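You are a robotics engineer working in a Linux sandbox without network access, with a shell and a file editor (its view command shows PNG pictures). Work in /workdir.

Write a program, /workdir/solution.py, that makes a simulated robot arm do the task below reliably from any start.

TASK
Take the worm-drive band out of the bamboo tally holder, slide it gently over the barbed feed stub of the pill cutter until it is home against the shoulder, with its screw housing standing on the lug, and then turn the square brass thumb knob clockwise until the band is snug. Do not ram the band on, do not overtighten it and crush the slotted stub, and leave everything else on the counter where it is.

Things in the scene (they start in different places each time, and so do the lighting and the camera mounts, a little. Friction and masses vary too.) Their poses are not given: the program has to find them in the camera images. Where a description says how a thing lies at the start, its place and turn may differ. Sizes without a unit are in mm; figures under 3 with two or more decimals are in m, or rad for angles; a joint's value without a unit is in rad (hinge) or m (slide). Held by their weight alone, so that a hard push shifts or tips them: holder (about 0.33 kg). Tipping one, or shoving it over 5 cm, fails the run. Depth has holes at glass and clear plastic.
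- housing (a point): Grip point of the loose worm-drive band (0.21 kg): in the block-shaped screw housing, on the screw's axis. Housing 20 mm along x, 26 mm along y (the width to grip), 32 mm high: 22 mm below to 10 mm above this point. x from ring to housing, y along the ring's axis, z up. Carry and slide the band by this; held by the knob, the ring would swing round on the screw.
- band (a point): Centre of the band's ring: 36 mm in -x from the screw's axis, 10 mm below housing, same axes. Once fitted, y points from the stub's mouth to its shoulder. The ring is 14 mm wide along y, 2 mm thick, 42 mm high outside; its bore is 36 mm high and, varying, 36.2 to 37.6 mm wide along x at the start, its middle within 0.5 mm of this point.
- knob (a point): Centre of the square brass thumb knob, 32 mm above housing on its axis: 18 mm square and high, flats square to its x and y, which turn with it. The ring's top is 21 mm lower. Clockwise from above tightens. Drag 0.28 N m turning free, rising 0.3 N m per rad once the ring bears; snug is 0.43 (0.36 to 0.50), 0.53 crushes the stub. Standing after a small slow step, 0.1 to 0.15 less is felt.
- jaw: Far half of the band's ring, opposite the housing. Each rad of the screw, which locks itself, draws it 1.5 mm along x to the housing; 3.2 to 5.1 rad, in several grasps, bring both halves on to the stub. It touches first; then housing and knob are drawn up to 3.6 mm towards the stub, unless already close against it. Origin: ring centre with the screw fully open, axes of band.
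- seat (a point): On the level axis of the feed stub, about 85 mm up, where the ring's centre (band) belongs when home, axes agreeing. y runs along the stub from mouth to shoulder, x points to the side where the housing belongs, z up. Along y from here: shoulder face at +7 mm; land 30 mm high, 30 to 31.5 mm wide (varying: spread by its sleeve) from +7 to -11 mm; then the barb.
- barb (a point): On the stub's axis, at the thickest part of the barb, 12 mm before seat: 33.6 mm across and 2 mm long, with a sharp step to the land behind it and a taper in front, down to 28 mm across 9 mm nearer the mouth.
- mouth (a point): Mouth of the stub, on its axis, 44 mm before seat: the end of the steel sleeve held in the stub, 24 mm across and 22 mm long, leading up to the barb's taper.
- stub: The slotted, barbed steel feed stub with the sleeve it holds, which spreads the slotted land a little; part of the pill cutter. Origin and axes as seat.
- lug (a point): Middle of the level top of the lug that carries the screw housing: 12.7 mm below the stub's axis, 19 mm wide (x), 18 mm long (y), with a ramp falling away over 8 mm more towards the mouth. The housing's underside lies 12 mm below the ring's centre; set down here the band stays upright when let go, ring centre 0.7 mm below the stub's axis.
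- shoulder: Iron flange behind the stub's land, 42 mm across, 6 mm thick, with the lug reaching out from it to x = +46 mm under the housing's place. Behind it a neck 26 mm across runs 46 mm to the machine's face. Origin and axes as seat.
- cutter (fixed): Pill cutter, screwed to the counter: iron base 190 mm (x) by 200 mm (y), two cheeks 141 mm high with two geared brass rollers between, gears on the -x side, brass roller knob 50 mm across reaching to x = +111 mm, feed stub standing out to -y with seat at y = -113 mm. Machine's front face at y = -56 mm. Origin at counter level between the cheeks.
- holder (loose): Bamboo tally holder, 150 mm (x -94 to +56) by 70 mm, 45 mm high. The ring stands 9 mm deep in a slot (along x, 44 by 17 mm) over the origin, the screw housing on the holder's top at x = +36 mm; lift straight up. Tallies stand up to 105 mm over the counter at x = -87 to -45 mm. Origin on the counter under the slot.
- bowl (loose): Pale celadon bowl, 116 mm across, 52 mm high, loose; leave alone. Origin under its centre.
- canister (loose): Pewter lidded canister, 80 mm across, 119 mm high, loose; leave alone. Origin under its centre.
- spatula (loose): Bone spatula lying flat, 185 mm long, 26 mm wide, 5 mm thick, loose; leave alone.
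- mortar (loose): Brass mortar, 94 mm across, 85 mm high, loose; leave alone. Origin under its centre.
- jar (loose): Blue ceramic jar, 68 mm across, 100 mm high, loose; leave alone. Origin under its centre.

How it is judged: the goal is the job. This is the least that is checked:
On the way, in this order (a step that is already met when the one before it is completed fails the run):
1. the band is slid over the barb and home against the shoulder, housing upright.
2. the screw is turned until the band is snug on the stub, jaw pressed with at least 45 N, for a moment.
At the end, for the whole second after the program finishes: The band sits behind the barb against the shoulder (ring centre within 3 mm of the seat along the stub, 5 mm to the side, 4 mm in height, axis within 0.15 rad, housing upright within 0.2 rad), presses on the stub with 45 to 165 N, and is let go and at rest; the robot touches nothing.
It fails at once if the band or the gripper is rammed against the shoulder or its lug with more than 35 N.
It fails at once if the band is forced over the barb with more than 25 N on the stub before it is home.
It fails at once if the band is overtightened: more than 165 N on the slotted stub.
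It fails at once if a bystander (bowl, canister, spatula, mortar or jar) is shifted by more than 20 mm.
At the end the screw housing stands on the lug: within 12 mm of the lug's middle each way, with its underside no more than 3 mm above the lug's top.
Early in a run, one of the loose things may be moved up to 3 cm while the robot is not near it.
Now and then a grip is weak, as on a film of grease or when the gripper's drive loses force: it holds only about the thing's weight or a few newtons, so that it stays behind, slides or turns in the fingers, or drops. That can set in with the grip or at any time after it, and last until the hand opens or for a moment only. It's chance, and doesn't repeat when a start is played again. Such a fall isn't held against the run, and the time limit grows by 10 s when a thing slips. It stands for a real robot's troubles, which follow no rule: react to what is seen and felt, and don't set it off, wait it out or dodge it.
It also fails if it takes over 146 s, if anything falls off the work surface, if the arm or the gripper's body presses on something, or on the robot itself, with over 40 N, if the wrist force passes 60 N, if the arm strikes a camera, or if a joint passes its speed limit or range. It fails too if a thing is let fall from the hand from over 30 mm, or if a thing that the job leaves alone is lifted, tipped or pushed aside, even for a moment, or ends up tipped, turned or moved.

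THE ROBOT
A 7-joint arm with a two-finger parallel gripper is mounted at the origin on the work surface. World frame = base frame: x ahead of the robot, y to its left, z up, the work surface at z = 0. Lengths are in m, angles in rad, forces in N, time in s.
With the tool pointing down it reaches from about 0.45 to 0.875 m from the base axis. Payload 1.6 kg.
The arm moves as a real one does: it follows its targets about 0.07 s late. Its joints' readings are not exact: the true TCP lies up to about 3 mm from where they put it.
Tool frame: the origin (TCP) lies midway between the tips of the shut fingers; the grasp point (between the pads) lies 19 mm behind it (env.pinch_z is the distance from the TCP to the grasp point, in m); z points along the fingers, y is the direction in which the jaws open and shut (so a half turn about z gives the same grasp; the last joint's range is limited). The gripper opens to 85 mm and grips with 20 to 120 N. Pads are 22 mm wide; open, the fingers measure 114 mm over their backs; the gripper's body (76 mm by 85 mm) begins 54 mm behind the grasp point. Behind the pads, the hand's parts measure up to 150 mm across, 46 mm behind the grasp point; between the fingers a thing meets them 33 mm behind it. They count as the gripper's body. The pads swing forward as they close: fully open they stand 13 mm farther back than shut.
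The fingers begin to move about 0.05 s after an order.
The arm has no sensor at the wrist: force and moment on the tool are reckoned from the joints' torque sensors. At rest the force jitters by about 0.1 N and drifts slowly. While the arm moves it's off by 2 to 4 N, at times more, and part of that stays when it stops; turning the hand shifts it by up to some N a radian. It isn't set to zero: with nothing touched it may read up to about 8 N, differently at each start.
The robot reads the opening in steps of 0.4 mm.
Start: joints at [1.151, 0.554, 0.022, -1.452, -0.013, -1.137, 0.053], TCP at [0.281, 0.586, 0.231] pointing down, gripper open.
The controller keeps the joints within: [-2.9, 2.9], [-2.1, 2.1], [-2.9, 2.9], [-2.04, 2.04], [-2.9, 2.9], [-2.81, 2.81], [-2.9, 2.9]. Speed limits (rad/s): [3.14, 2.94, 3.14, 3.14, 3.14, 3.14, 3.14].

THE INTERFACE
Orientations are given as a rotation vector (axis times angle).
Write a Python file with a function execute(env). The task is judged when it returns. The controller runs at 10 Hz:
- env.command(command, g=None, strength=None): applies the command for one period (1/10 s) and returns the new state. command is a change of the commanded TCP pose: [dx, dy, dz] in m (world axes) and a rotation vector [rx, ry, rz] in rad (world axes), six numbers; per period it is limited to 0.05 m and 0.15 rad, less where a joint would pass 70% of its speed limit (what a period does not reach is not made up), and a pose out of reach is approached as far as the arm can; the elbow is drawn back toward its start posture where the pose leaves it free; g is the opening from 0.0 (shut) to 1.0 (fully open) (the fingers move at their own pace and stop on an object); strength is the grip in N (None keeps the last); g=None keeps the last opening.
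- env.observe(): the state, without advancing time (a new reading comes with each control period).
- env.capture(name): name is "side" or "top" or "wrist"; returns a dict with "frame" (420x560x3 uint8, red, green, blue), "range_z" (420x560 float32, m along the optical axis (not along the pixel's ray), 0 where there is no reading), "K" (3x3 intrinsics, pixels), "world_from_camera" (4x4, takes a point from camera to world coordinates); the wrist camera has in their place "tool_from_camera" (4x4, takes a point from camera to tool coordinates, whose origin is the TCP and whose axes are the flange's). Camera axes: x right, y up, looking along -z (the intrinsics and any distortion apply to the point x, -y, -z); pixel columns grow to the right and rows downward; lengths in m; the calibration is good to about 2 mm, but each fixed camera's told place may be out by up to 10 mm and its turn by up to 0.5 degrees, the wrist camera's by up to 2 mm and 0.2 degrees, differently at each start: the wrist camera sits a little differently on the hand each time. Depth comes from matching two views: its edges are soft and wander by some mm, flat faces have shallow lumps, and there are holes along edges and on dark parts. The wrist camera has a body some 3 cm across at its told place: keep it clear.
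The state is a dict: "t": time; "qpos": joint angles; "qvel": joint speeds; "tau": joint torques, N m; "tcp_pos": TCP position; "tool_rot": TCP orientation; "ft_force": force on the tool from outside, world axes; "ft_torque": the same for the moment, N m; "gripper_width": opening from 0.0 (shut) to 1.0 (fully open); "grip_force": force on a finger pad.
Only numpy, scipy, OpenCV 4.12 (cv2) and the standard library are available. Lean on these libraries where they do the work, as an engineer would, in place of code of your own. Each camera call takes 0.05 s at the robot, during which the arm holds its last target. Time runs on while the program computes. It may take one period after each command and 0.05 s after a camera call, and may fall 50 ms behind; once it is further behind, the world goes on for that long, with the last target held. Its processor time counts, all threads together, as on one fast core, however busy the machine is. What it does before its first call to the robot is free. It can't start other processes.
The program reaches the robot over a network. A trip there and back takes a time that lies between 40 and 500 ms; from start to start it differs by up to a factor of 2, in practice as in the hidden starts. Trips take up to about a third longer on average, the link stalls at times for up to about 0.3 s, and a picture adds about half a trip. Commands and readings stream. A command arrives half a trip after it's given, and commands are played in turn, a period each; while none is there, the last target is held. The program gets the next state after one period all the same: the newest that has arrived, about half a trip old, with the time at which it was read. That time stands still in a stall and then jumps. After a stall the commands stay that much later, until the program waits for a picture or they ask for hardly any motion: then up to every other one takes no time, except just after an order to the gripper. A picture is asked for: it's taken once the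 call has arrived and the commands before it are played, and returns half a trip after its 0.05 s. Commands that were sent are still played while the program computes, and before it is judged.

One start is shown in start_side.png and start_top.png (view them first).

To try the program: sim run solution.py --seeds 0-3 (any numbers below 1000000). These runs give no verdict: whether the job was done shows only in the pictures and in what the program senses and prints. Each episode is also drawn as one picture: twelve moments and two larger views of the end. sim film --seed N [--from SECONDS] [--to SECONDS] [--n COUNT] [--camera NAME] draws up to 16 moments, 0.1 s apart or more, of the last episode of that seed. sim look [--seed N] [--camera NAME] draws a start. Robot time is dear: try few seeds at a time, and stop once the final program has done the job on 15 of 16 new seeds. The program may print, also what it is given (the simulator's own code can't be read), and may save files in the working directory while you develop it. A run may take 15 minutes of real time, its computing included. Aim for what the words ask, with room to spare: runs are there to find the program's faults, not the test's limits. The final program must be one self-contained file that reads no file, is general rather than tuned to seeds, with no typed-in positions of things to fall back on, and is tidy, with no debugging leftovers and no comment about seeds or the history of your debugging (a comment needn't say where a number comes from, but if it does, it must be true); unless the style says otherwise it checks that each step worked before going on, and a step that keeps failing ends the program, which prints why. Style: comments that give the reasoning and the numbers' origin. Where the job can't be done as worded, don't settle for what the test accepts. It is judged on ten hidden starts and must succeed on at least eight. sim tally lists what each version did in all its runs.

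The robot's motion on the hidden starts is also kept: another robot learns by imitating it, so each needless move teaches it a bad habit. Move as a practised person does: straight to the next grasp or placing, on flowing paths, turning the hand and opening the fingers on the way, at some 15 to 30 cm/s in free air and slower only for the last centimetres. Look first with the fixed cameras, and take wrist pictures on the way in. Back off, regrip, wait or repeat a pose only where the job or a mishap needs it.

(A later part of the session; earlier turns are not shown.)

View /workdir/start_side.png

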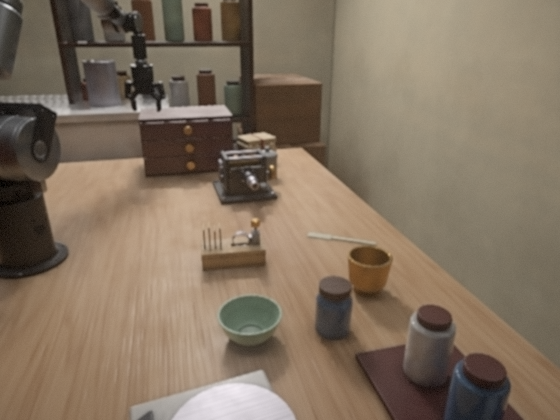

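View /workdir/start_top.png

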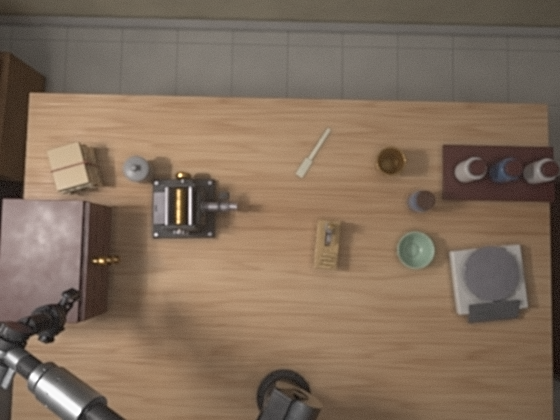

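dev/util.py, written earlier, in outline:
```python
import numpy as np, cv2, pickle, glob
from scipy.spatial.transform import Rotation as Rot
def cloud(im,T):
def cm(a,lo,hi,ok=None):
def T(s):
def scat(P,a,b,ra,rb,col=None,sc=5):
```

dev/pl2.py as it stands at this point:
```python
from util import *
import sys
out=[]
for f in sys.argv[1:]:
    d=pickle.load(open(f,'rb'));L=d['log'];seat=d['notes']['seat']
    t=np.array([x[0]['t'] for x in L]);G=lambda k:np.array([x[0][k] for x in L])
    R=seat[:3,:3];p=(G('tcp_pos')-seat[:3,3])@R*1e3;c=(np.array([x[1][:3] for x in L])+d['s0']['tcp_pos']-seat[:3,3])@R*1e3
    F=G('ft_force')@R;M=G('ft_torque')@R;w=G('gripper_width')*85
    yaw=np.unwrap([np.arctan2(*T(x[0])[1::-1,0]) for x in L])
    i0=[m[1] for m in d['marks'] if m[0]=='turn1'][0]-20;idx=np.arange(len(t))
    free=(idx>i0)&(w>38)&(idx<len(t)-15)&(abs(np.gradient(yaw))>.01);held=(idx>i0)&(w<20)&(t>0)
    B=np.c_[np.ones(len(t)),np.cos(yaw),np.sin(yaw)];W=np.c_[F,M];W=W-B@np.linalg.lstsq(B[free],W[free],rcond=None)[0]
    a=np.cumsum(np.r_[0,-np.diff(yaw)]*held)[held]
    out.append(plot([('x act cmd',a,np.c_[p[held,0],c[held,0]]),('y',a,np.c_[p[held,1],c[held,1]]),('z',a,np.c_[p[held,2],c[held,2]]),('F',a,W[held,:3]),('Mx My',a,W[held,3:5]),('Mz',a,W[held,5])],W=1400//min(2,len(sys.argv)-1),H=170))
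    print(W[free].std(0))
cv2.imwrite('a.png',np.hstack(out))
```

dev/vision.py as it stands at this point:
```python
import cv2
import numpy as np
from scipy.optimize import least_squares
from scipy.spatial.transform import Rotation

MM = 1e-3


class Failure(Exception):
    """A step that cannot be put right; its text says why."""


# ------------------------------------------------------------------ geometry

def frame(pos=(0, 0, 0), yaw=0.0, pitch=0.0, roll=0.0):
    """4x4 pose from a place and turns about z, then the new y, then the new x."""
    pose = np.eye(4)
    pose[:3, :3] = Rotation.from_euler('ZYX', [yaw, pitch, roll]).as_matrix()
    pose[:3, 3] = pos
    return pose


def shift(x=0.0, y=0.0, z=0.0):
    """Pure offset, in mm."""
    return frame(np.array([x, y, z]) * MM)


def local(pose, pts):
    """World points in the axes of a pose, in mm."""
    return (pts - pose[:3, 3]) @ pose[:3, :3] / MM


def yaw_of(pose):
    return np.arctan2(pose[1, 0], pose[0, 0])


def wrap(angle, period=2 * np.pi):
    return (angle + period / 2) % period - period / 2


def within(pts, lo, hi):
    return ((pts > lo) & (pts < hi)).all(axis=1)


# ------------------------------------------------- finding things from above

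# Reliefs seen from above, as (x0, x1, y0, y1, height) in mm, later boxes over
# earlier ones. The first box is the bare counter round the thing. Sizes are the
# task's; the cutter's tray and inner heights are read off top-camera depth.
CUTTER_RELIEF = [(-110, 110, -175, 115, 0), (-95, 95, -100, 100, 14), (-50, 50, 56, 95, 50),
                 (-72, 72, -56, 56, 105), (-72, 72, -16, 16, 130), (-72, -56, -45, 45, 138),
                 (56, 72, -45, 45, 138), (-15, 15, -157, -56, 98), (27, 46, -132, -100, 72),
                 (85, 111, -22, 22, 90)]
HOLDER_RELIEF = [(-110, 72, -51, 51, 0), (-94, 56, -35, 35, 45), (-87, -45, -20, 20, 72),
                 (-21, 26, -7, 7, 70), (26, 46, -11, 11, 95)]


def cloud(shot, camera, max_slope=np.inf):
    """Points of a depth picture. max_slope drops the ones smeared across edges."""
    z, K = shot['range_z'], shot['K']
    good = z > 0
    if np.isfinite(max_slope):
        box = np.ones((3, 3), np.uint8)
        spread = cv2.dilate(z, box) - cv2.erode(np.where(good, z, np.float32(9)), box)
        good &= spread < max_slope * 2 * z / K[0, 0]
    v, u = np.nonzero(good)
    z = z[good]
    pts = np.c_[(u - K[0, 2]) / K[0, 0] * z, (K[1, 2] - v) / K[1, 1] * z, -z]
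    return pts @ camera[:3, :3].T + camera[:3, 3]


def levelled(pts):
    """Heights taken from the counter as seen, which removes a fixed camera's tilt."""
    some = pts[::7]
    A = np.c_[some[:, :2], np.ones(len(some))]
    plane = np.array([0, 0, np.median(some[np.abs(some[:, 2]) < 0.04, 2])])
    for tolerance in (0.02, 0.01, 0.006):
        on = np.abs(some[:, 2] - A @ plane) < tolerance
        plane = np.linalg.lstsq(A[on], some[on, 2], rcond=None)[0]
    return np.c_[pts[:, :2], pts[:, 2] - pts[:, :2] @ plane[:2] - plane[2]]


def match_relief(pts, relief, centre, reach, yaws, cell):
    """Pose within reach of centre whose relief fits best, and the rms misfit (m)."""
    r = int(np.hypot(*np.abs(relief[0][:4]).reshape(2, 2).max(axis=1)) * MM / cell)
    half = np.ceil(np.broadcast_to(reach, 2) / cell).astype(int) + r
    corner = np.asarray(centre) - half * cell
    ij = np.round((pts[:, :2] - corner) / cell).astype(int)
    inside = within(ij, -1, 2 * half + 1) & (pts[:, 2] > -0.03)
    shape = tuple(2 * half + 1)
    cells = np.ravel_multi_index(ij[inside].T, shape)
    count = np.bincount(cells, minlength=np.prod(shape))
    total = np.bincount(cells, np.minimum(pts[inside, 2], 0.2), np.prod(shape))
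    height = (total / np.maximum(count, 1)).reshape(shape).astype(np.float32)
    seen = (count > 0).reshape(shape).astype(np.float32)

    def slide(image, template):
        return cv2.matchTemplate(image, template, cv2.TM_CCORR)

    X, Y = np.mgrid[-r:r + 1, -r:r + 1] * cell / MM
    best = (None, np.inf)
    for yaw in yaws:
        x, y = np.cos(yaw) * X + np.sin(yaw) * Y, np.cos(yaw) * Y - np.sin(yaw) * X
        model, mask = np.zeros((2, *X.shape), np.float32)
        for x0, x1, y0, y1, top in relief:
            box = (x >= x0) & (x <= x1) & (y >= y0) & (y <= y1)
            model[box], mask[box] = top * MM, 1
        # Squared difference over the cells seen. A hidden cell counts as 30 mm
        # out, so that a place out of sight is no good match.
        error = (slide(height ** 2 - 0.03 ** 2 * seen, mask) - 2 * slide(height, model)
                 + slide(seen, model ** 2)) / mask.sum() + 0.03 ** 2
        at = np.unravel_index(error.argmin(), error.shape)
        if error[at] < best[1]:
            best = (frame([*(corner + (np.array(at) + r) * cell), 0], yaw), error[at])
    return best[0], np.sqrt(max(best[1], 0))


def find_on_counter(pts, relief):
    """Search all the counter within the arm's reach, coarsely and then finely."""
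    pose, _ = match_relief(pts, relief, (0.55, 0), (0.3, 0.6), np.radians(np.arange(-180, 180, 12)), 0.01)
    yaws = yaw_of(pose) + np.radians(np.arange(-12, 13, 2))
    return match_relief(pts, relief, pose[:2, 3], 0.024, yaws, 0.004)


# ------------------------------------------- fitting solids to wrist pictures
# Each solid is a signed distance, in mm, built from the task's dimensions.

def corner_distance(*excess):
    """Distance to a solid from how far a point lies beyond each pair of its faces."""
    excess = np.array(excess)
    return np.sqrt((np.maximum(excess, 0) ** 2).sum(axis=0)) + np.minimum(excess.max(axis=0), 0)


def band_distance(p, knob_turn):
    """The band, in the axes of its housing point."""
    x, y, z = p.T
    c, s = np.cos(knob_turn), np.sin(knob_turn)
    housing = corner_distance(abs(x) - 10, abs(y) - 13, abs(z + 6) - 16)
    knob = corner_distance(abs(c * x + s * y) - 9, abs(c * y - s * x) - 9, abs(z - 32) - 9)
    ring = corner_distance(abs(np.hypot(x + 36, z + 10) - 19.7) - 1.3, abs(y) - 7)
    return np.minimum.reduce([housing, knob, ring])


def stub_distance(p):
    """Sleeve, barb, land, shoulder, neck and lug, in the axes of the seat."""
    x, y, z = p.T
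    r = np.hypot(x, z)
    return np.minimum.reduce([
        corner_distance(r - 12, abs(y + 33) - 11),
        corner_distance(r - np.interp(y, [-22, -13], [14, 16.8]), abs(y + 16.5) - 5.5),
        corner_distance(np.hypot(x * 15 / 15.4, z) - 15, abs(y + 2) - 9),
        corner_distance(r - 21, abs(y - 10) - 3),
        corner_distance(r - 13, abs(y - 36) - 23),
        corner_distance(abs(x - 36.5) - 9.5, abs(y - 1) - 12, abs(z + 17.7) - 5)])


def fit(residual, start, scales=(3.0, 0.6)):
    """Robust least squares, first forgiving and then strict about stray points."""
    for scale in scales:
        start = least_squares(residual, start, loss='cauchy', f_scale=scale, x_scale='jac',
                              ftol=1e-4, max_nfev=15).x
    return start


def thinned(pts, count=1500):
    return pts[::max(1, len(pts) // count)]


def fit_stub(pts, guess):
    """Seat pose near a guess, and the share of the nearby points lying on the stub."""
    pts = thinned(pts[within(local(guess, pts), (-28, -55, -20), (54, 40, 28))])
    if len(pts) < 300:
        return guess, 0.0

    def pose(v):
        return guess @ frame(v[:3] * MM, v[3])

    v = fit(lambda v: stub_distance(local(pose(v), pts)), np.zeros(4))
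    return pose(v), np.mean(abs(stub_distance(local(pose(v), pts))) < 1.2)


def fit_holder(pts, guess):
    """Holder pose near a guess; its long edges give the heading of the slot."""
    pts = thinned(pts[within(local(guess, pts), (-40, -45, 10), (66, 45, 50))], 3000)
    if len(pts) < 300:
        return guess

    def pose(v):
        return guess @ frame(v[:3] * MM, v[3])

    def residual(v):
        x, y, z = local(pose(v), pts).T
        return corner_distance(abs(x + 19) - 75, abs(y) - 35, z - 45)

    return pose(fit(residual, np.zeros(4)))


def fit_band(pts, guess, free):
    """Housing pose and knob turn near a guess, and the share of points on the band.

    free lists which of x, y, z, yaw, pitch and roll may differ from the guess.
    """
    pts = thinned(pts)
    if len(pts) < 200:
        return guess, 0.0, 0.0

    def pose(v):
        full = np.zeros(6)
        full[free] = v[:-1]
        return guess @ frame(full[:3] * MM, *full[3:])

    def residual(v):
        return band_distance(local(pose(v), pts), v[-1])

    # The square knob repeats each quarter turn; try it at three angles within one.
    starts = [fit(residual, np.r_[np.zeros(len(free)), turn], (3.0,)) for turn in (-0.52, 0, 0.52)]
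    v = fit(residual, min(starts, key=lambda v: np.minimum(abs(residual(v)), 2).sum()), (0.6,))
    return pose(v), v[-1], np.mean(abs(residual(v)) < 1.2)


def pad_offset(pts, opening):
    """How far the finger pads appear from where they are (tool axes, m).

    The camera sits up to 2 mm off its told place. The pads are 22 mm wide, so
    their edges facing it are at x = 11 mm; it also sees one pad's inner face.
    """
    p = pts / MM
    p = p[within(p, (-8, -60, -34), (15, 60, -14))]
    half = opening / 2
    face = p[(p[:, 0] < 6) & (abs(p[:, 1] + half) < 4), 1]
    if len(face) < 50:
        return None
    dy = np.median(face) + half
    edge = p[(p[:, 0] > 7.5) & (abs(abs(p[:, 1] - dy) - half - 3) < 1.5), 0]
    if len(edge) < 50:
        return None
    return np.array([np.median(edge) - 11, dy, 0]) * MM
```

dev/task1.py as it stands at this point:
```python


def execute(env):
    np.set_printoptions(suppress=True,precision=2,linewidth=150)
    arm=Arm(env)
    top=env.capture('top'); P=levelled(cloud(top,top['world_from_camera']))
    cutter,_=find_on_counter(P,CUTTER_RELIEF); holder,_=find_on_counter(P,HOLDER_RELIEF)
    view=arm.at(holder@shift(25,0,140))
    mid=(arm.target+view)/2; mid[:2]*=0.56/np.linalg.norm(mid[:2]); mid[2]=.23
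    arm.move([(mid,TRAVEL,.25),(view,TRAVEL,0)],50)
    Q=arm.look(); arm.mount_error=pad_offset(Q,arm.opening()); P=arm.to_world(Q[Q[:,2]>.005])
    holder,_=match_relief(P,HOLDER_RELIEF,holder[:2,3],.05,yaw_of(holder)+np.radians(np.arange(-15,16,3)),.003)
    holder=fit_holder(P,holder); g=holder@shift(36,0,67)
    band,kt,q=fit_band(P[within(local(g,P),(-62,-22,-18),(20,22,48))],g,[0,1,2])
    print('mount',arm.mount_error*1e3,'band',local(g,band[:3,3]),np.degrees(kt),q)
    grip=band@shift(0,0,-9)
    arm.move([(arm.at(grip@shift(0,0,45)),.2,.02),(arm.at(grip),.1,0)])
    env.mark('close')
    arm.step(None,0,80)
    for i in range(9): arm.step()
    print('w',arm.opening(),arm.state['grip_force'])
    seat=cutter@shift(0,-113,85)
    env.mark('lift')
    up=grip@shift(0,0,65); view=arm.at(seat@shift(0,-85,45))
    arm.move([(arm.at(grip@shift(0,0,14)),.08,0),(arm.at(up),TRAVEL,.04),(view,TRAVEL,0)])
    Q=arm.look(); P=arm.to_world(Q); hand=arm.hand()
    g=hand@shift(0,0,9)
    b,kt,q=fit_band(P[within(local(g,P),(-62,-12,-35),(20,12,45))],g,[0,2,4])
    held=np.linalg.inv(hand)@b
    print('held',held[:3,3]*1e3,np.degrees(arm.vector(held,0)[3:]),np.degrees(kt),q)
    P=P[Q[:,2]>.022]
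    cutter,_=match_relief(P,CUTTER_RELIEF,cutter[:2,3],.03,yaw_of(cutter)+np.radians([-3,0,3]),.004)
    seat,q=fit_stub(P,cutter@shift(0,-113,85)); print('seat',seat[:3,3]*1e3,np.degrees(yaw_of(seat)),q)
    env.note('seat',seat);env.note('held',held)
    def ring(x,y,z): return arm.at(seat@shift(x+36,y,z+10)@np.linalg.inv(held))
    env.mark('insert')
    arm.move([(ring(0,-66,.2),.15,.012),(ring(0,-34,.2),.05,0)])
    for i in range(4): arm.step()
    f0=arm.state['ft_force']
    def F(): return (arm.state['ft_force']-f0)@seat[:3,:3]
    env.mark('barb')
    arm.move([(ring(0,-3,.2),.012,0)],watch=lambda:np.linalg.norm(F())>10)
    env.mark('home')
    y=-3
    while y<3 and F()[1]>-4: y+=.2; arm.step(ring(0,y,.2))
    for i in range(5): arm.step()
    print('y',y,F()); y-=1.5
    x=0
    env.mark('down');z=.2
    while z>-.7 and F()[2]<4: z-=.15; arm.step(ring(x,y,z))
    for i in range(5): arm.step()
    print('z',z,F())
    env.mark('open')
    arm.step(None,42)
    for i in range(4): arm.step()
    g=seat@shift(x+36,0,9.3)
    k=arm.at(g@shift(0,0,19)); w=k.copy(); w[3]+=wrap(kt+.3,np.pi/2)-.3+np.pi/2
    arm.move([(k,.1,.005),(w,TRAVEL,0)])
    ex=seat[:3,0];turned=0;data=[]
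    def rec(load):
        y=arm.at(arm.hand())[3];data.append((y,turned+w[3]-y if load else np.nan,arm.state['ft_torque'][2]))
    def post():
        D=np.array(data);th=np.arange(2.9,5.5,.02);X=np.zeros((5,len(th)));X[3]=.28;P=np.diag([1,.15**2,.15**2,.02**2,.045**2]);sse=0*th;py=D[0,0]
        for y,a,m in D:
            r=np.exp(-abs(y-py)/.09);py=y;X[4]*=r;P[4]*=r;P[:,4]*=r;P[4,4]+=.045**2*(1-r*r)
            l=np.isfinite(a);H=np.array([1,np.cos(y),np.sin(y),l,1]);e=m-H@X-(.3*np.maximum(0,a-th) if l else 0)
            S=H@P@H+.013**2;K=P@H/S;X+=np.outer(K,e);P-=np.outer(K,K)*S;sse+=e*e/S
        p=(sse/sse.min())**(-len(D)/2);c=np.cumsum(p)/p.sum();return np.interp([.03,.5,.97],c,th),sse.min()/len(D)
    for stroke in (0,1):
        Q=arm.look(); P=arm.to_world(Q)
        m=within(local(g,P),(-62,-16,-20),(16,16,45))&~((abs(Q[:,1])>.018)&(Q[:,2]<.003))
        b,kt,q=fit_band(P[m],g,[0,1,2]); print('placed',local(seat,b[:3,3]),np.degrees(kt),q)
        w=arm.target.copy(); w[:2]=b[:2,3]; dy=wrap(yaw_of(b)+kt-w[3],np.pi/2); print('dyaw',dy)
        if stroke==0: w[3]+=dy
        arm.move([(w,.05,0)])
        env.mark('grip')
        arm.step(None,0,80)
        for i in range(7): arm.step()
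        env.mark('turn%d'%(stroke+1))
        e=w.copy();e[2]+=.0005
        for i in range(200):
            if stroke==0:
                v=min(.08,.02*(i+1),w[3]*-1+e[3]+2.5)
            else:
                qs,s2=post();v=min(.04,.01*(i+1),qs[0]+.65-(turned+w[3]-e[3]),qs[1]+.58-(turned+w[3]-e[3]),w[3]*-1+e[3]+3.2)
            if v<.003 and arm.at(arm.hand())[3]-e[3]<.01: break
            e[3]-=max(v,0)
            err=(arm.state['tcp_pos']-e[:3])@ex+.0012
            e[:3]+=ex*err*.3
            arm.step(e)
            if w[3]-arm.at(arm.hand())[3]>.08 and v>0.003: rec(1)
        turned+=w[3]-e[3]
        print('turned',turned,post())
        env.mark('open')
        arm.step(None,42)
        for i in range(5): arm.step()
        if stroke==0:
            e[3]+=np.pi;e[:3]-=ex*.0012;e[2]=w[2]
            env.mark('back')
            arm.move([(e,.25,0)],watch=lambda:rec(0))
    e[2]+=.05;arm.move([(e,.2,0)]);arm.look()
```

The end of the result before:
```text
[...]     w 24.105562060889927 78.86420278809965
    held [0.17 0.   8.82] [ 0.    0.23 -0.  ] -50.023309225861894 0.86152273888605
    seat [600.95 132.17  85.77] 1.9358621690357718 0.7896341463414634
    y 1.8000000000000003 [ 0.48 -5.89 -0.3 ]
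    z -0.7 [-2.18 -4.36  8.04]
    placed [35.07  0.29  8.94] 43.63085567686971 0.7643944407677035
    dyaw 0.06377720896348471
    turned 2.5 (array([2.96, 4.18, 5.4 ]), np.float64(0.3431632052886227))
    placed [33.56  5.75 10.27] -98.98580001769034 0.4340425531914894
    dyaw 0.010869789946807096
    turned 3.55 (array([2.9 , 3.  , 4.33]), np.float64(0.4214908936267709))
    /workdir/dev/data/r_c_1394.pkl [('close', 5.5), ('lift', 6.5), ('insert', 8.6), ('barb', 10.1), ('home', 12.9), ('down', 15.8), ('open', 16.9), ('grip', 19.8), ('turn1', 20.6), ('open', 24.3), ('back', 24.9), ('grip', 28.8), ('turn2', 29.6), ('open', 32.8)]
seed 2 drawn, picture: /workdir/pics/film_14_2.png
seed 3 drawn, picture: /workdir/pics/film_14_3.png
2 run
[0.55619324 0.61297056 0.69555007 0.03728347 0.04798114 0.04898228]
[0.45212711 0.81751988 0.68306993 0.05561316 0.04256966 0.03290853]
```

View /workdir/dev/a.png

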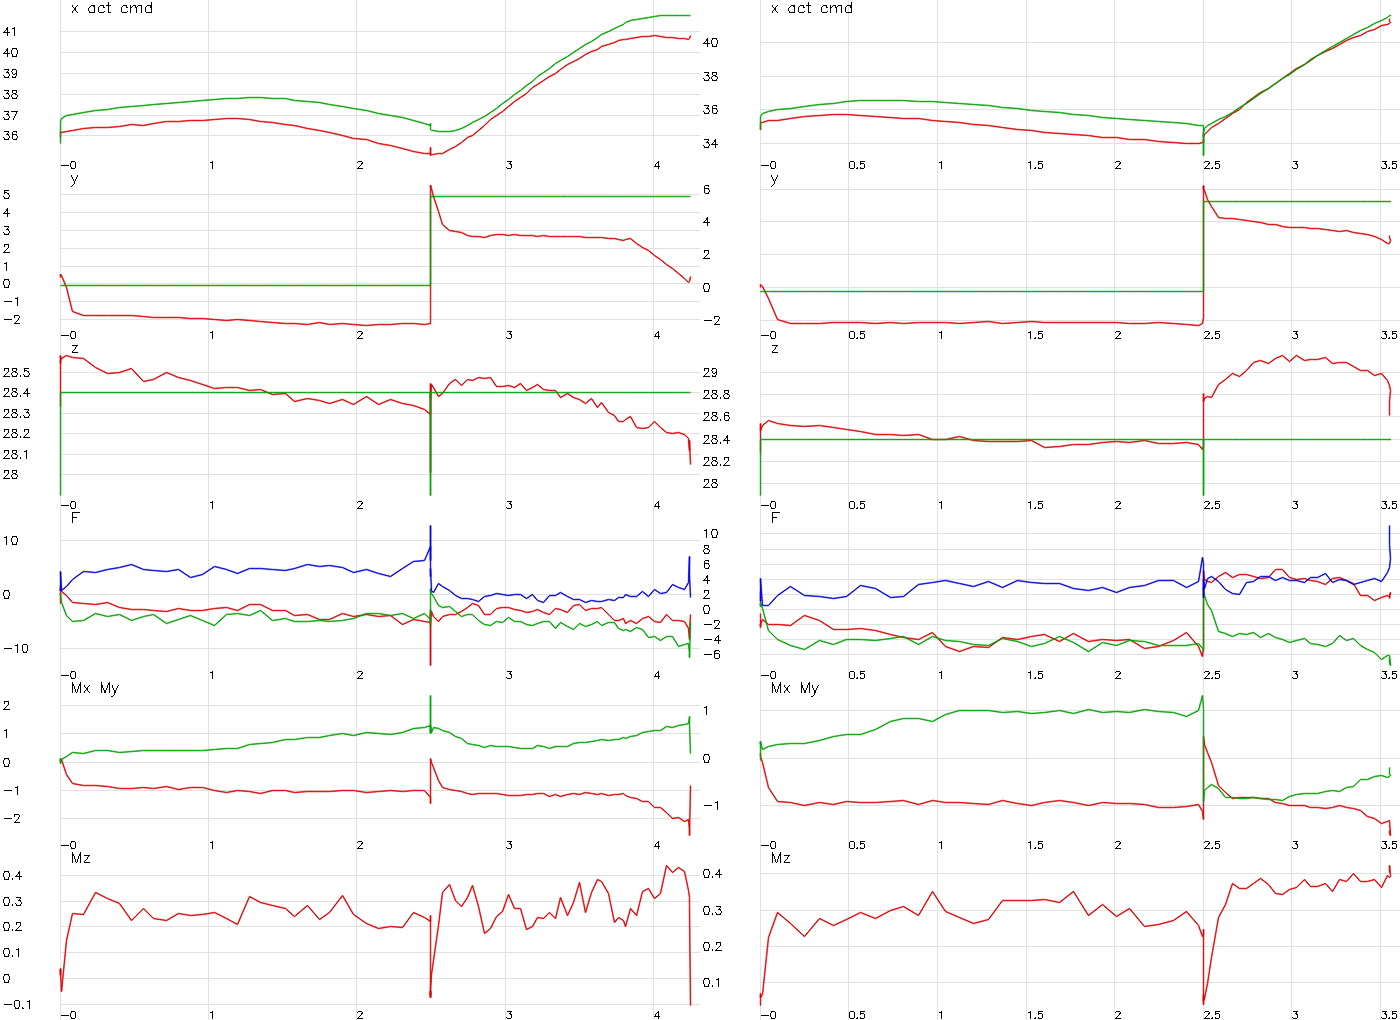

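```bash
cd /workdir/dev; cat > v7.py <<'E'
from util import *
import vision as V
rows=[]
for f in sorted(glob.glob('data/r_c_*')):
    d=pickle.load(open(f,'rb'));seat=d['notes']['seat'];W=[s for s in d['shots'] if s[0]=='wrist']
    off=V.pad_offset(V.cloud(W[0][1],W[0][1]['tool_from_camera'],6),W[0][2]['gripper_width']*85)
    for _,im,s in W[2:4]:
        Q=V.cloud(im,im['tool_from_camera'],6)-off;M=T(s);P=V.local(seat,Q@M[:3,:3].T+M[:3,3])
        P=P[V.within(P,(-25,-30,-20),(60,30,56))]
        rows.append(np.hstack([cv2.resize(im['frame'][180:380,150:350,::-1],(322,322)),scat(P,0,1,(-25,60),(-40,40),cm(P[:,2:],-20,55)[:,0],4),scat(P,0,2,(-25,60),(-22,58),cm(P[:,1:2],-20,20)[:,0],4),scat(P,1,2,(-35,35),(-22,58),cm(P[:,:1],-20,60)[:,0],4)]))
cv2.imwrite('a.png',np.vstack(rows))
E
python3 v7.py
```

View /workdir/dev/a.png

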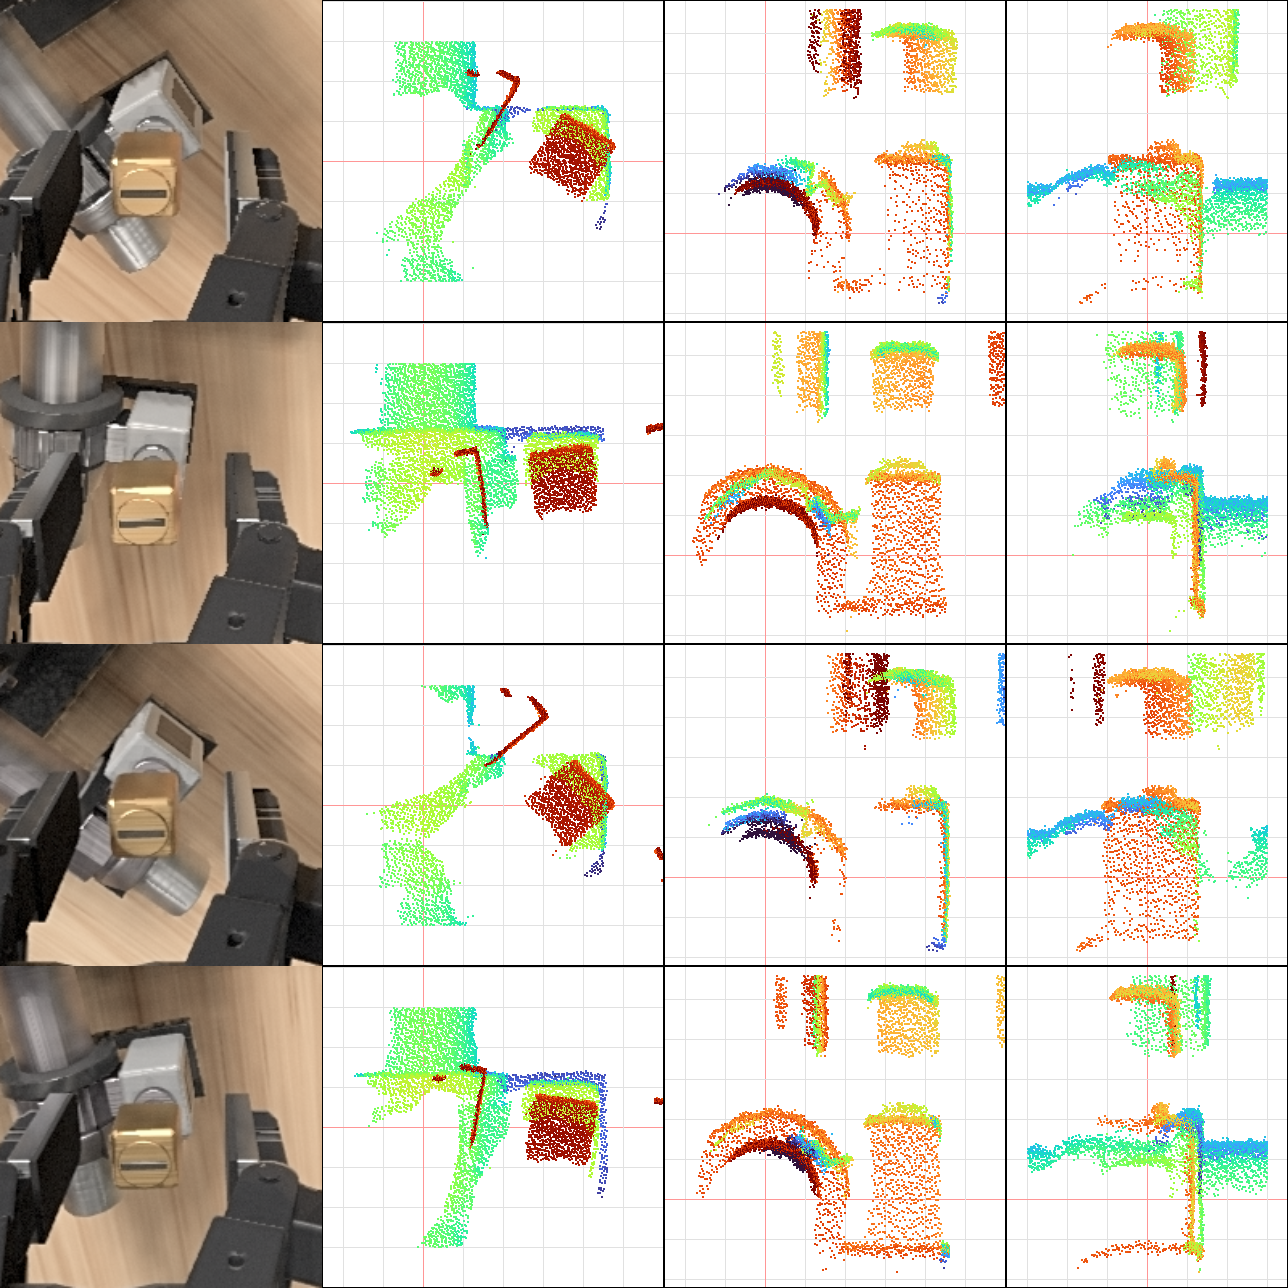

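```bash
cd /workdir/dev; python3 - <<'E'
s=open('vision.py').read()
s=s.replace("def pad_offset(",'''def fit_knob(pts, guess):
    """Pose of the knob's centre near a guess, turned as its flats are, and the share of points on it."""
    p = local(guess, pts)
    pts = thinned(pts[(np.hypot(p[:, 0], p[:, 1]) < 17) & (abs(p[:, 2] - 1) < 13)])
    if len(pts) < 150:
        return guess, 0.0

    def pose(v):
        return guess @ frame(v[:3] * MM, v[3])

    def residual(v):
        return knob_distance(*local(pose(v), pts).T)

    v = fit_square(residual, 4)
    return pose(v), np.mean(abs(residual(v)) < 1.2)


def pad_offset(''')
s=s.replace("def band_distance(",'''def knob_distance(x, y, z):
    """The 18 mm cube about its centre; depth shows its edges rounded by some 2 mm."""
    return corner_distance(abs(x) - 7, abs(y) - 7, abs(z) - 7) - 2


def band_distance(''')
s=s.replace("corner_distance(abs(c * x + s * y) - 9, abs(c * y - s * x) - 9, abs(z - 32) - 9)","knob_distance(c * x + s * y, c * y - s * x, z - 32)")
a=s.index("    # The square knob repeats");b=s.index("    return pose(v), v[-1]")
s=s[:a]+"    v = fit_square(residual, len(free) + 1)\n"+s[b:]
s=s.replace("def thinned(",'''def fit_square(residual, size):
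    """A fit whose last unknown is the knob's turn, tried from three angles in a quarter turn."""
    starts = [fit(residual, np.r_[np.zeros(size - 1), turn], (2.0,)) for turn in (-0.52, 0, 0.52)]
    return fit(residual, min(starts, key=lambda v: np.minimum(abs(residual(v)), 2).sum()), (0.6,))


def thinned(''')
open('vision.py','w').write(s)
s=open('task1.py').read()
a=s.index("        m=within(local(g,P),(-62,-16");b=s.index("print('placed'")
s=s[:a]+"        b,q=fit_knob(P[~((abs(Q[:,1])>.018)&(Q[:,2]<.003))],g@shift(0,0,32));kt=0;"+s[b:]
s=s.replace("e=w.copy();e[2]+=.0005","e=w.copy();e[2]+=.0005;e[:3]+=seat[:3,1]*.0015").replace("e[:3]-=ex*.0012;","e[:3]-=ex*.0012+seat[:3,1]*.0015;")
open('task1.py','w').write(s)
E
cat vision.py motion.py task1.py wrap.py | sed 's/TAG/d/' > run.py; cd ..; sim run dev/run.py --seeds 2-3; cd dev;  python3 pl2.py data/r_d_*
```

View /workdir/dev/a.png

```text
seed 2: ran (38.13 s, 0.38 s of it while the program computed)
  peaks (forces smoothed over 0.04 s; joint_speed as a share of its limit): {'wrist_N': 13.73, 'joint_speed': 0.34}
  printed:
    mount [-1.36 -0.63  0.  ] band [-0.89 -2.16  0.65] 57.4101709607954 0.8737574552683897
    w 24.105562060889927 79.46687473180646
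    held [0.41 0.   9.15] [ 0.    0.31 -0.  ] -33.23356461995117 0.8543286677034733
    seat [574.07  39.42  84.72] -12.395724982077633 0.7489711934156379
    y 2.600000000000001 [-0.51 -6.02  9.7 ]
    z 0.2 [-1.17 -6.06  9.19]
    placed [34.72  1.38 41.76] 0.0 0.9224890829694323
    dyaw 0.05537859928639577
    turned 2.5 (array([2.96, 4.18, 5.4 ]), np.float64(0.7459384004584149))
    placed [33.71  0.04 42.74] 0.0 0.9174057649667405
    dyaw 0.031133733470212643
    turned 4.000000000000001 (array([3.34, 3.59, 5.32]), np.float64(1.1837953705123692))
    /workdir/dev/data/r_d_0164.pkl [('close', 6.2), ('lift', 7.2), ('insert', 9.6), ('barb', 11.0), ('home', 13.8), ('down', 17.1), ('open', 17.6), ('grip', 20.7), ('turn1', 21.5), ('open', 25.2), ('back', 25.8), ('grip', 29.7), ('turn2', 30.5), ('open', 34.8)]
seed 3: ran (36.27 s, 0.36 s of it while the program computed)
  peaks (forces smoothed over 0.04 s; joint_speed as a share of its limit): {'wrist_N': 9.53, 'joint_speed': 0.34}
  printed:
    mount [ 0.33 -0.81  0.  ] band [ 0.38 -0.54  0.87] 38.30716092240045 0.8802919708029197
    w 24.105562060889927 78.80719545297325
    held [0.02 0.   8.7 ] [ 0.    0.17 -0.  ] 39.06090627302388 0.8706311945748565
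    seat [600.84 132.36  85.73] 1.7137343088374564 0.7824497257769653
    y 1.4000000000000004 [ 0.05 -5.71 -1.35]
    z -0.7 [-2.39 -4.47  6.77]
    placed [34.7   0.48 41.61] 0.0 0.9172642029784887
    dyaw 0.042987256091215564
    turned 2.5 (array([2.96, 4.18, 5.4 ]), np.float64(0.5038152479381934))
    placed [32.86 -0.25 42.95] 0.0 0.91894852135816
    dyaw 0.03986860276811388
    turned 3.7919544757232955 (array([3.13, 3.27, 3.39]), np.float64(0.3758386381620939))
    /workdir/dev/data/r_d_1394.pkl [('close', 5.5), ('lift', 6.5), ('insert', 8.6), ('barb', 10.1), ('home', 12.9), ('down', 15.6), ('open', 16.7), ('grip', 19.4), ('turn1', 20.2), ('open', 23.9), ('back', 24.5), ('grip', 28.4), ('turn2', 29.2), ('open', 33.0)]
seed 2 drawn, picture: /workdir/pics/film_16_2.png
seed 3 drawn, picture: /workdir/pics/film_16_3.png
2 run
[0.64498162 0.64943385 0.66877182 0.03821236 0.04589505 0.05275985]
[0.59085406 0.75631809 0.570868   0.05124091 0.04770093 0.03156252]
```

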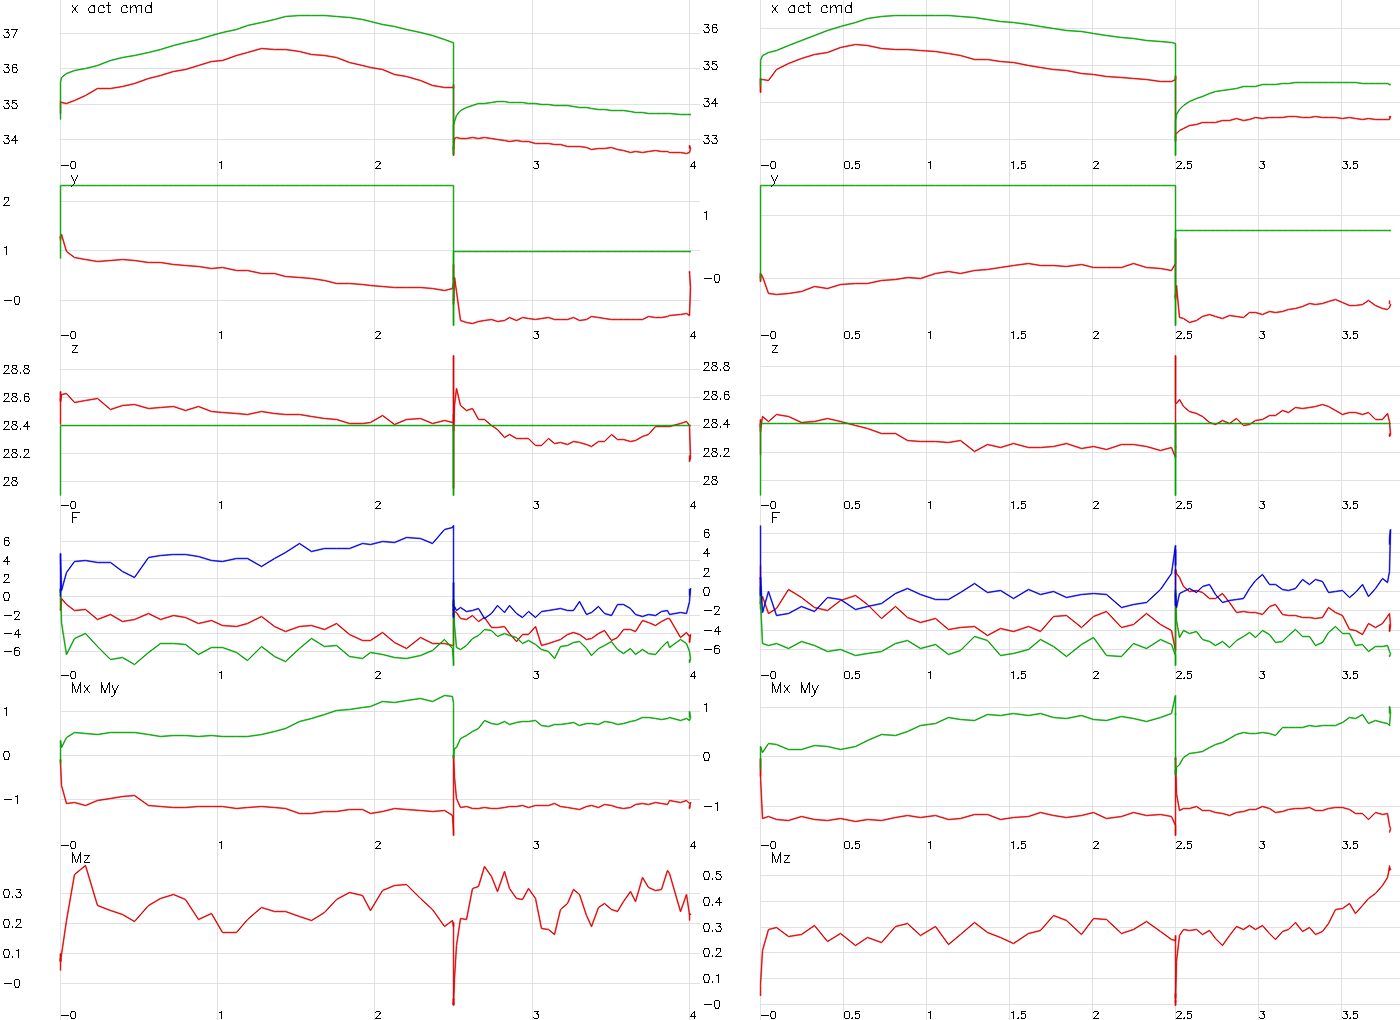

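```bash
cd /workdir/dev; cat > pl5.py <<'E'
from util import *
import sys
out=[]
for f in sys.argv[1:]:
    d=pickle.load(open(f,'rb'));L=d['log'];seat=d['notes']['seat'];held=d['notes']['held'];mk={}
    for x in d['marks']: mk.setdefault(x[0],x[1])
    L=L[mk['barb']-12:mk['open']+6]
    t=np.array([x[0]['t'] for x in L]);G=lambda k:np.array([x[0][k] for x in L]);R=seat[:3,:3]
    D=np.diag([1,-1,-1,1.]);B=np.array([np.linalg.inv(seat)@T(x[0])@D@held for x in L]);p=B[:,:3,3]*1e3-[36,0,10]
    F=G('ft_force')@R;M=G('ft_torque')@R
    out.append(plot([(f+' x z',t,np.clip(p[:,[0,2]],-3,3)),('y',t,np.clip(p[:,1],-35,5)),('rot mrad',t,np.clip(Rot.from_matrix(B[:,:3,:3]).as_rotvec()*1e3,-10,10)),('F',t,F-F[12]),('M',t,M-M[12])],W=1500//len(sys.argv[1:]),H=200))
cv2.imwrite('a.png',np.hstack(out))
E
python3 pl5.py data/r_d_0164.pkl data/r_c_0164.pkl data/r_d_1394.pkl
```

View /workdir/dev/a.png

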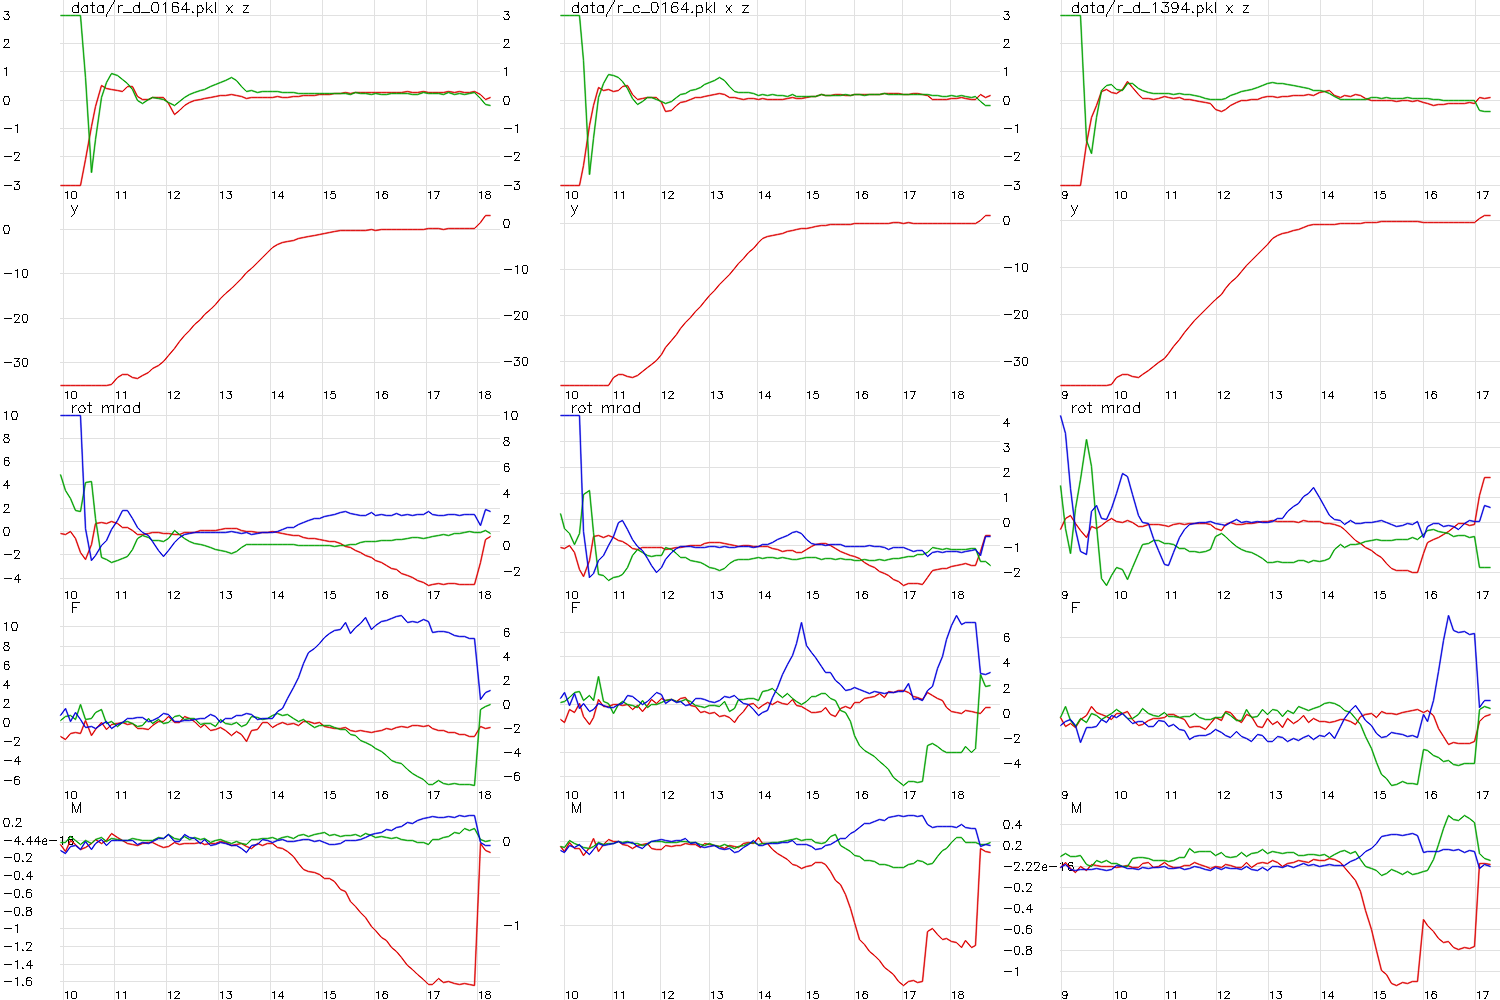

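```bash
cd /workdir/dev; cat > v8.py <<'E'
from util import *
import vision as V
A=[];K=[];Hh=[];S=[]
for f in sorted(glob.glob('data/r_[a-d]_*')):
    d=pickle.load(open(f,'rb'));seat=d['notes']['seat'];W=[s for s in d['shots'] if s[0]=='wrist']
    off=V.pad_offset(V.cloud(W[0][1],W[0][1]['tool_from_camera'],6),W[0][2]['gripper_width']*85)
    _,im,s=W[1];Q=V.cloud(im,im['tool_from_camera'],6)-off;P=Q*[1,-1,-1];g=V.shift(0,0,9)
    P=P[V.within(V.local(g,P),(-62,-12,-35),(20,12,45))]
    b,kt,q=V.fit_band(P,g,[0,2,4]);p=V.local(b,P);A.append(p);K.append(V.local(b@V.frame(yaw=kt),P)[p[:,2]>18])
    M=T(s);P=V.local(seat,Q@M[:3,:3].T+M[:3,3]);S.append(P[V.within(P,(-28,-55,-20),(54,40,28))])
    P=S[-1];print(f,'lug',np.median(P[V.within(P,(29,-8,-16),(44,5,-9)),2]).round(2),'neck',np.median(P[V.within(P,(-3,20,9),(3,38,16)),2]).round(2),'housing top',np.median(p[V.within(p,(2,-11,7),(8,11,12.5))&(np.hypot(p[:,0],p[:,1])>9),2]).round(2))
A=np.vstack(A);K=np.vstack(K);S=np.vstack(S)
cv2.imwrite('a.png',np.vstack([np.hstack([scat(A,0,2,(-40,20),(-28,47),None,9),scat(A,1,2,(-20,20),(-28,47),None,9),scat(np.c_[np.hypot(K[:,0],K[:,1]),K[:,2]],0,1,(0,20),(-28,47),None,9),scat(K,0,1,(-20,20),(-38,37),None,9)])[:,:1440],
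 np.hstack([scat(np.c_[S[:,1],np.hypot(S[:,0],S[:,2])],0,1,(-50,40),(0,40),None,9),scat(S[S[:,0]>27],1,2,(-35,35),(-30,10),None,9)])[:,:1440]]))
E
python3 v8.py
```

View /workdir/dev/a.png

```text
data/r_a_0127.pkl lug -13.1 neck 13.08 housing top 9.22
data/r_b_0164.pkl lug -12.93 neck 13.02 housing top 9.32
data/r_b_1394.pkl lug -13.11 neck 13.06 housing top 9.27
data/r_c_0164.pkl lug -12.92 neck 12.93 housing top 9.35
data/r_c_1394.pkl lug -13.15 neck 13.05 housing top 9.15
data/r_d_0164.pkl lug -12.96 neck 12.96 housing top 9.16
data/r_d_1394.pkl lug -13.07 neck 13.02 housing top 9.23
```

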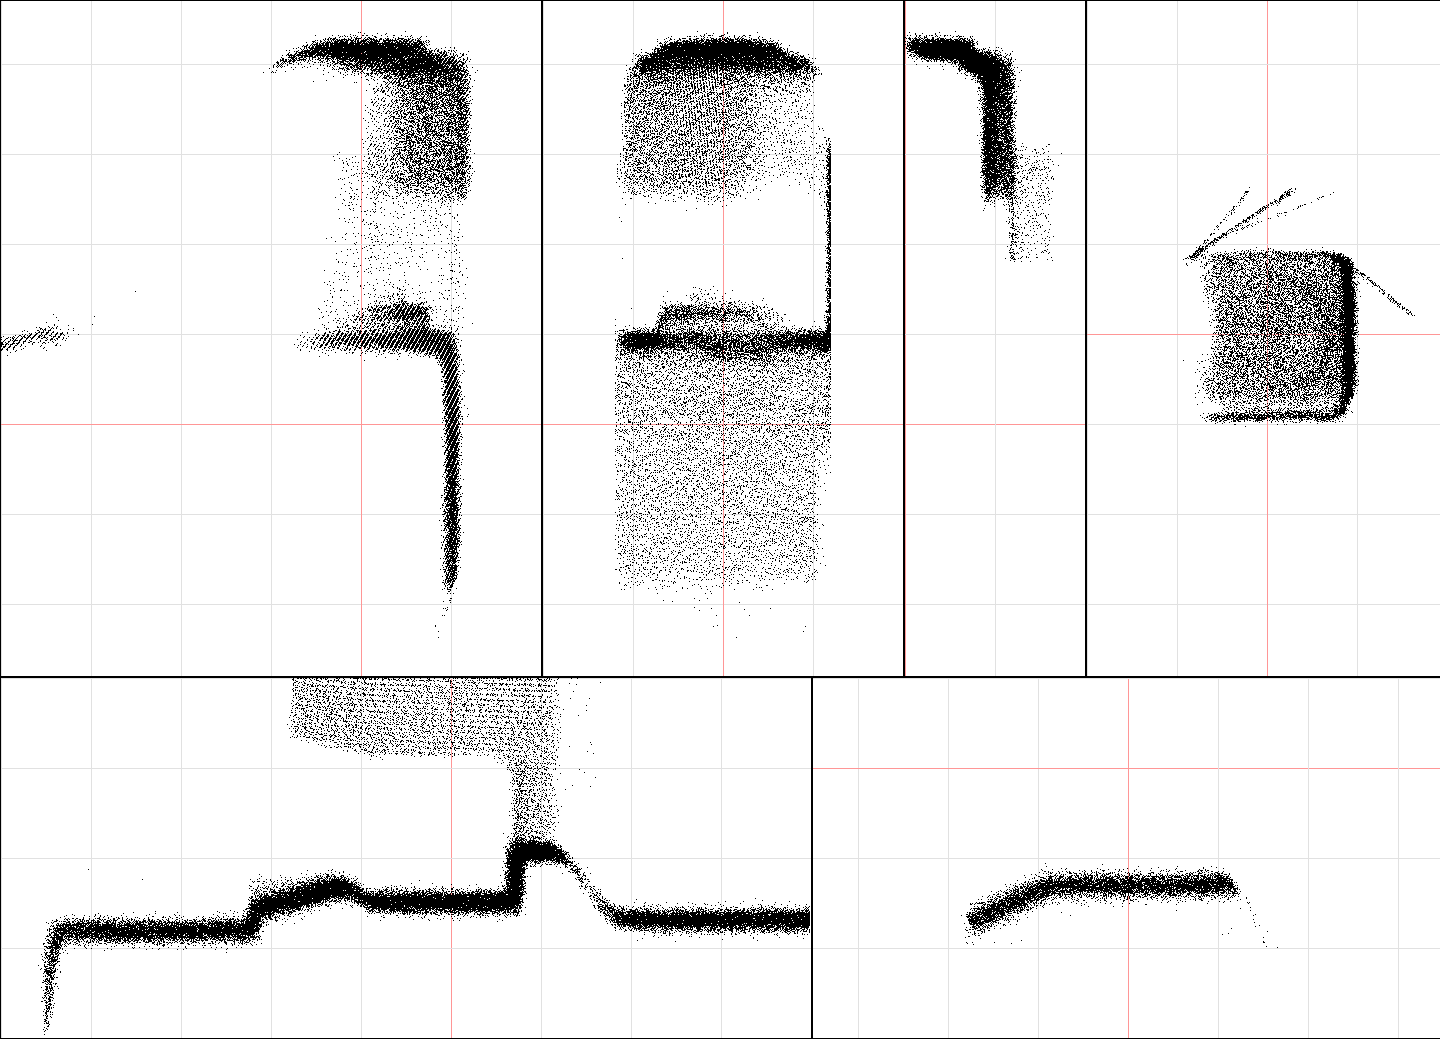

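```bash
cd /workdir/dev; cat > acf.py <<'E'
from util import *
from scipy.optimize import minimize
S=[]
for f in sorted(glob.glob('data/r_*')):
    d=pickle.load(open(f,'rb'));L=d['log'];mk={x[0]:x[1] for x in d['marks']}
    G=lambda k:np.array([x[0][k] for x in L]);t=G('t');yaw=np.unwrap([np.arctan2(*T(x[0])[1::-1,0]) for x in L]);w=G('gripper_width')*85;i=np.arange(len(L))
    new=np.r_[True,np.diff(t)>0];mov=abs(np.gradient(yaw))>.003
    if 'turn1' in mk:
        held=(w<20)&(i>mk['turn1']);a=np.cumsum(np.r_[0,-np.diff(yaw)]*held)
        free=(w>38)&(i>mk['turn1']-25)&(i<mk['turn2'])&mov;ld=held&mov&(a>.15)&(a<2.45)
    else: free=(i>mk['a'])&mov;ld=free&False
    m=(free|ld)&new;s=np.cumsum(abs(np.r_[0,np.diff(yaw)]))
    S.append((f,s[m],yaw[m],ld[m],G('ft_torque')[m,2]))
def nll(r,sig,Lc,wn,b2,dsd=.01):
    _,s,y,l,m=r;D=y[:,None]-y
    C=sig**2*np.exp(-abs(s[:,None]-s)/Lc)+wn**2*np.eye(len(s))+1+.1**2*np.cos(D)+b2**2*np.cos(2*D)+dsd**2*np.outer(l,l)
    e=m-.28*l;return .5*(e@np.linalg.solve(C,e)+np.linalg.slogdet(C)[1])
for b2 in(0,.02):
  for Lc in(.03,.05,.07,.1,.14,.2):
    o=[minimize(lambda x:nll(r,x[0],Lc,.011,b2),[.04],bounds=[(.01,.1)]) for r in S];print(b2,Lc,round(sum(x.fun for x in o),1),[round(float(x.x[0]),3) for x in o])
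for r in S:
    _,s,y,l,m=r;print(r[0],np.linalg.lstsq(np.c_[np.ones(len(y)),np.cos(y),np.sin(y),l],m,rcond=None)[0].round(3))
E
python3 acf.py
```

```text
0 0.03 -2419.7 [0.056, 0.048, 0.029, 0.046, 0.03, 0.049, 0.03, 0.047]
0 0.05 -2452.7 [0.057, 0.049, 0.029, 0.046, 0.03, 0.049, 0.031, 0.05]
0 0.07 -2463.8 [0.058, 0.052, 0.029, 0.048, 0.031, 0.05, 0.032, 0.055]
0 0.1 -2464.8 [0.062, 0.056, 0.03, 0.051, 0.032, 0.053, 0.034, 0.062]
0 0.14 -2457.6 [0.068, 0.063, 0.032, 0.055, 0.035, 0.057, 0.037, 0.071]
0 0.2 -2445.1 [0.077, 0.072, 0.035, 0.063, 0.039, 0.064, 0.041, 0.083]
0.02 0.03 -2423.2 [0.057, 0.048, 0.029, 0.045, 0.028, 0.048, 0.03, 0.047]
0.02 0.05 -2454.7 [0.057, 0.049, 0.029, 0.045, 0.029, 0.048, 0.03, 0.05]
0.02 0.07 -2464.6 [0.058, 0.052, 0.029, 0.047, 0.03, 0.049, 0.031, 0.055]
0.02 0.1 -2464.6 [0.062, 0.056, 0.03, 0.05, 0.031, 0.052, 0.033, 0.062]
0.02 0.14 -2456.7 [0.068, 0.063, 0.032, 0.055, 0.034, 0.056, 0.037, 0.071]
0.02 0.2 -2444.0 [0.077, 0.073, 0.036, 0.063, 0.039, 0.064, 0.041, 0.083]
data/r_a_0127.pkl [-0.271 -0.014  0.115  0.295]
data/r_b_0164.pkl [ 0.03  -0.116 -0.048  0.289]
data/r_b_1394.pkl [-0.013 -0.018 -0.026  0.301]
data/r_c_0164.pkl [ 0.039 -0.102 -0.081  0.258]
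data/r_c_1394.pkl [-0.019 -0.008 -0.034  0.289]
data/r_d_0164.pkl [ 0.053 -0.136 -0.058  0.262]
data/r_d_1394.pkl [-0.014 -0.006 -0.036  0.28 ]
data/r_n_0127.pkl [-0.191 -0.089  0.173  0.   ]
```

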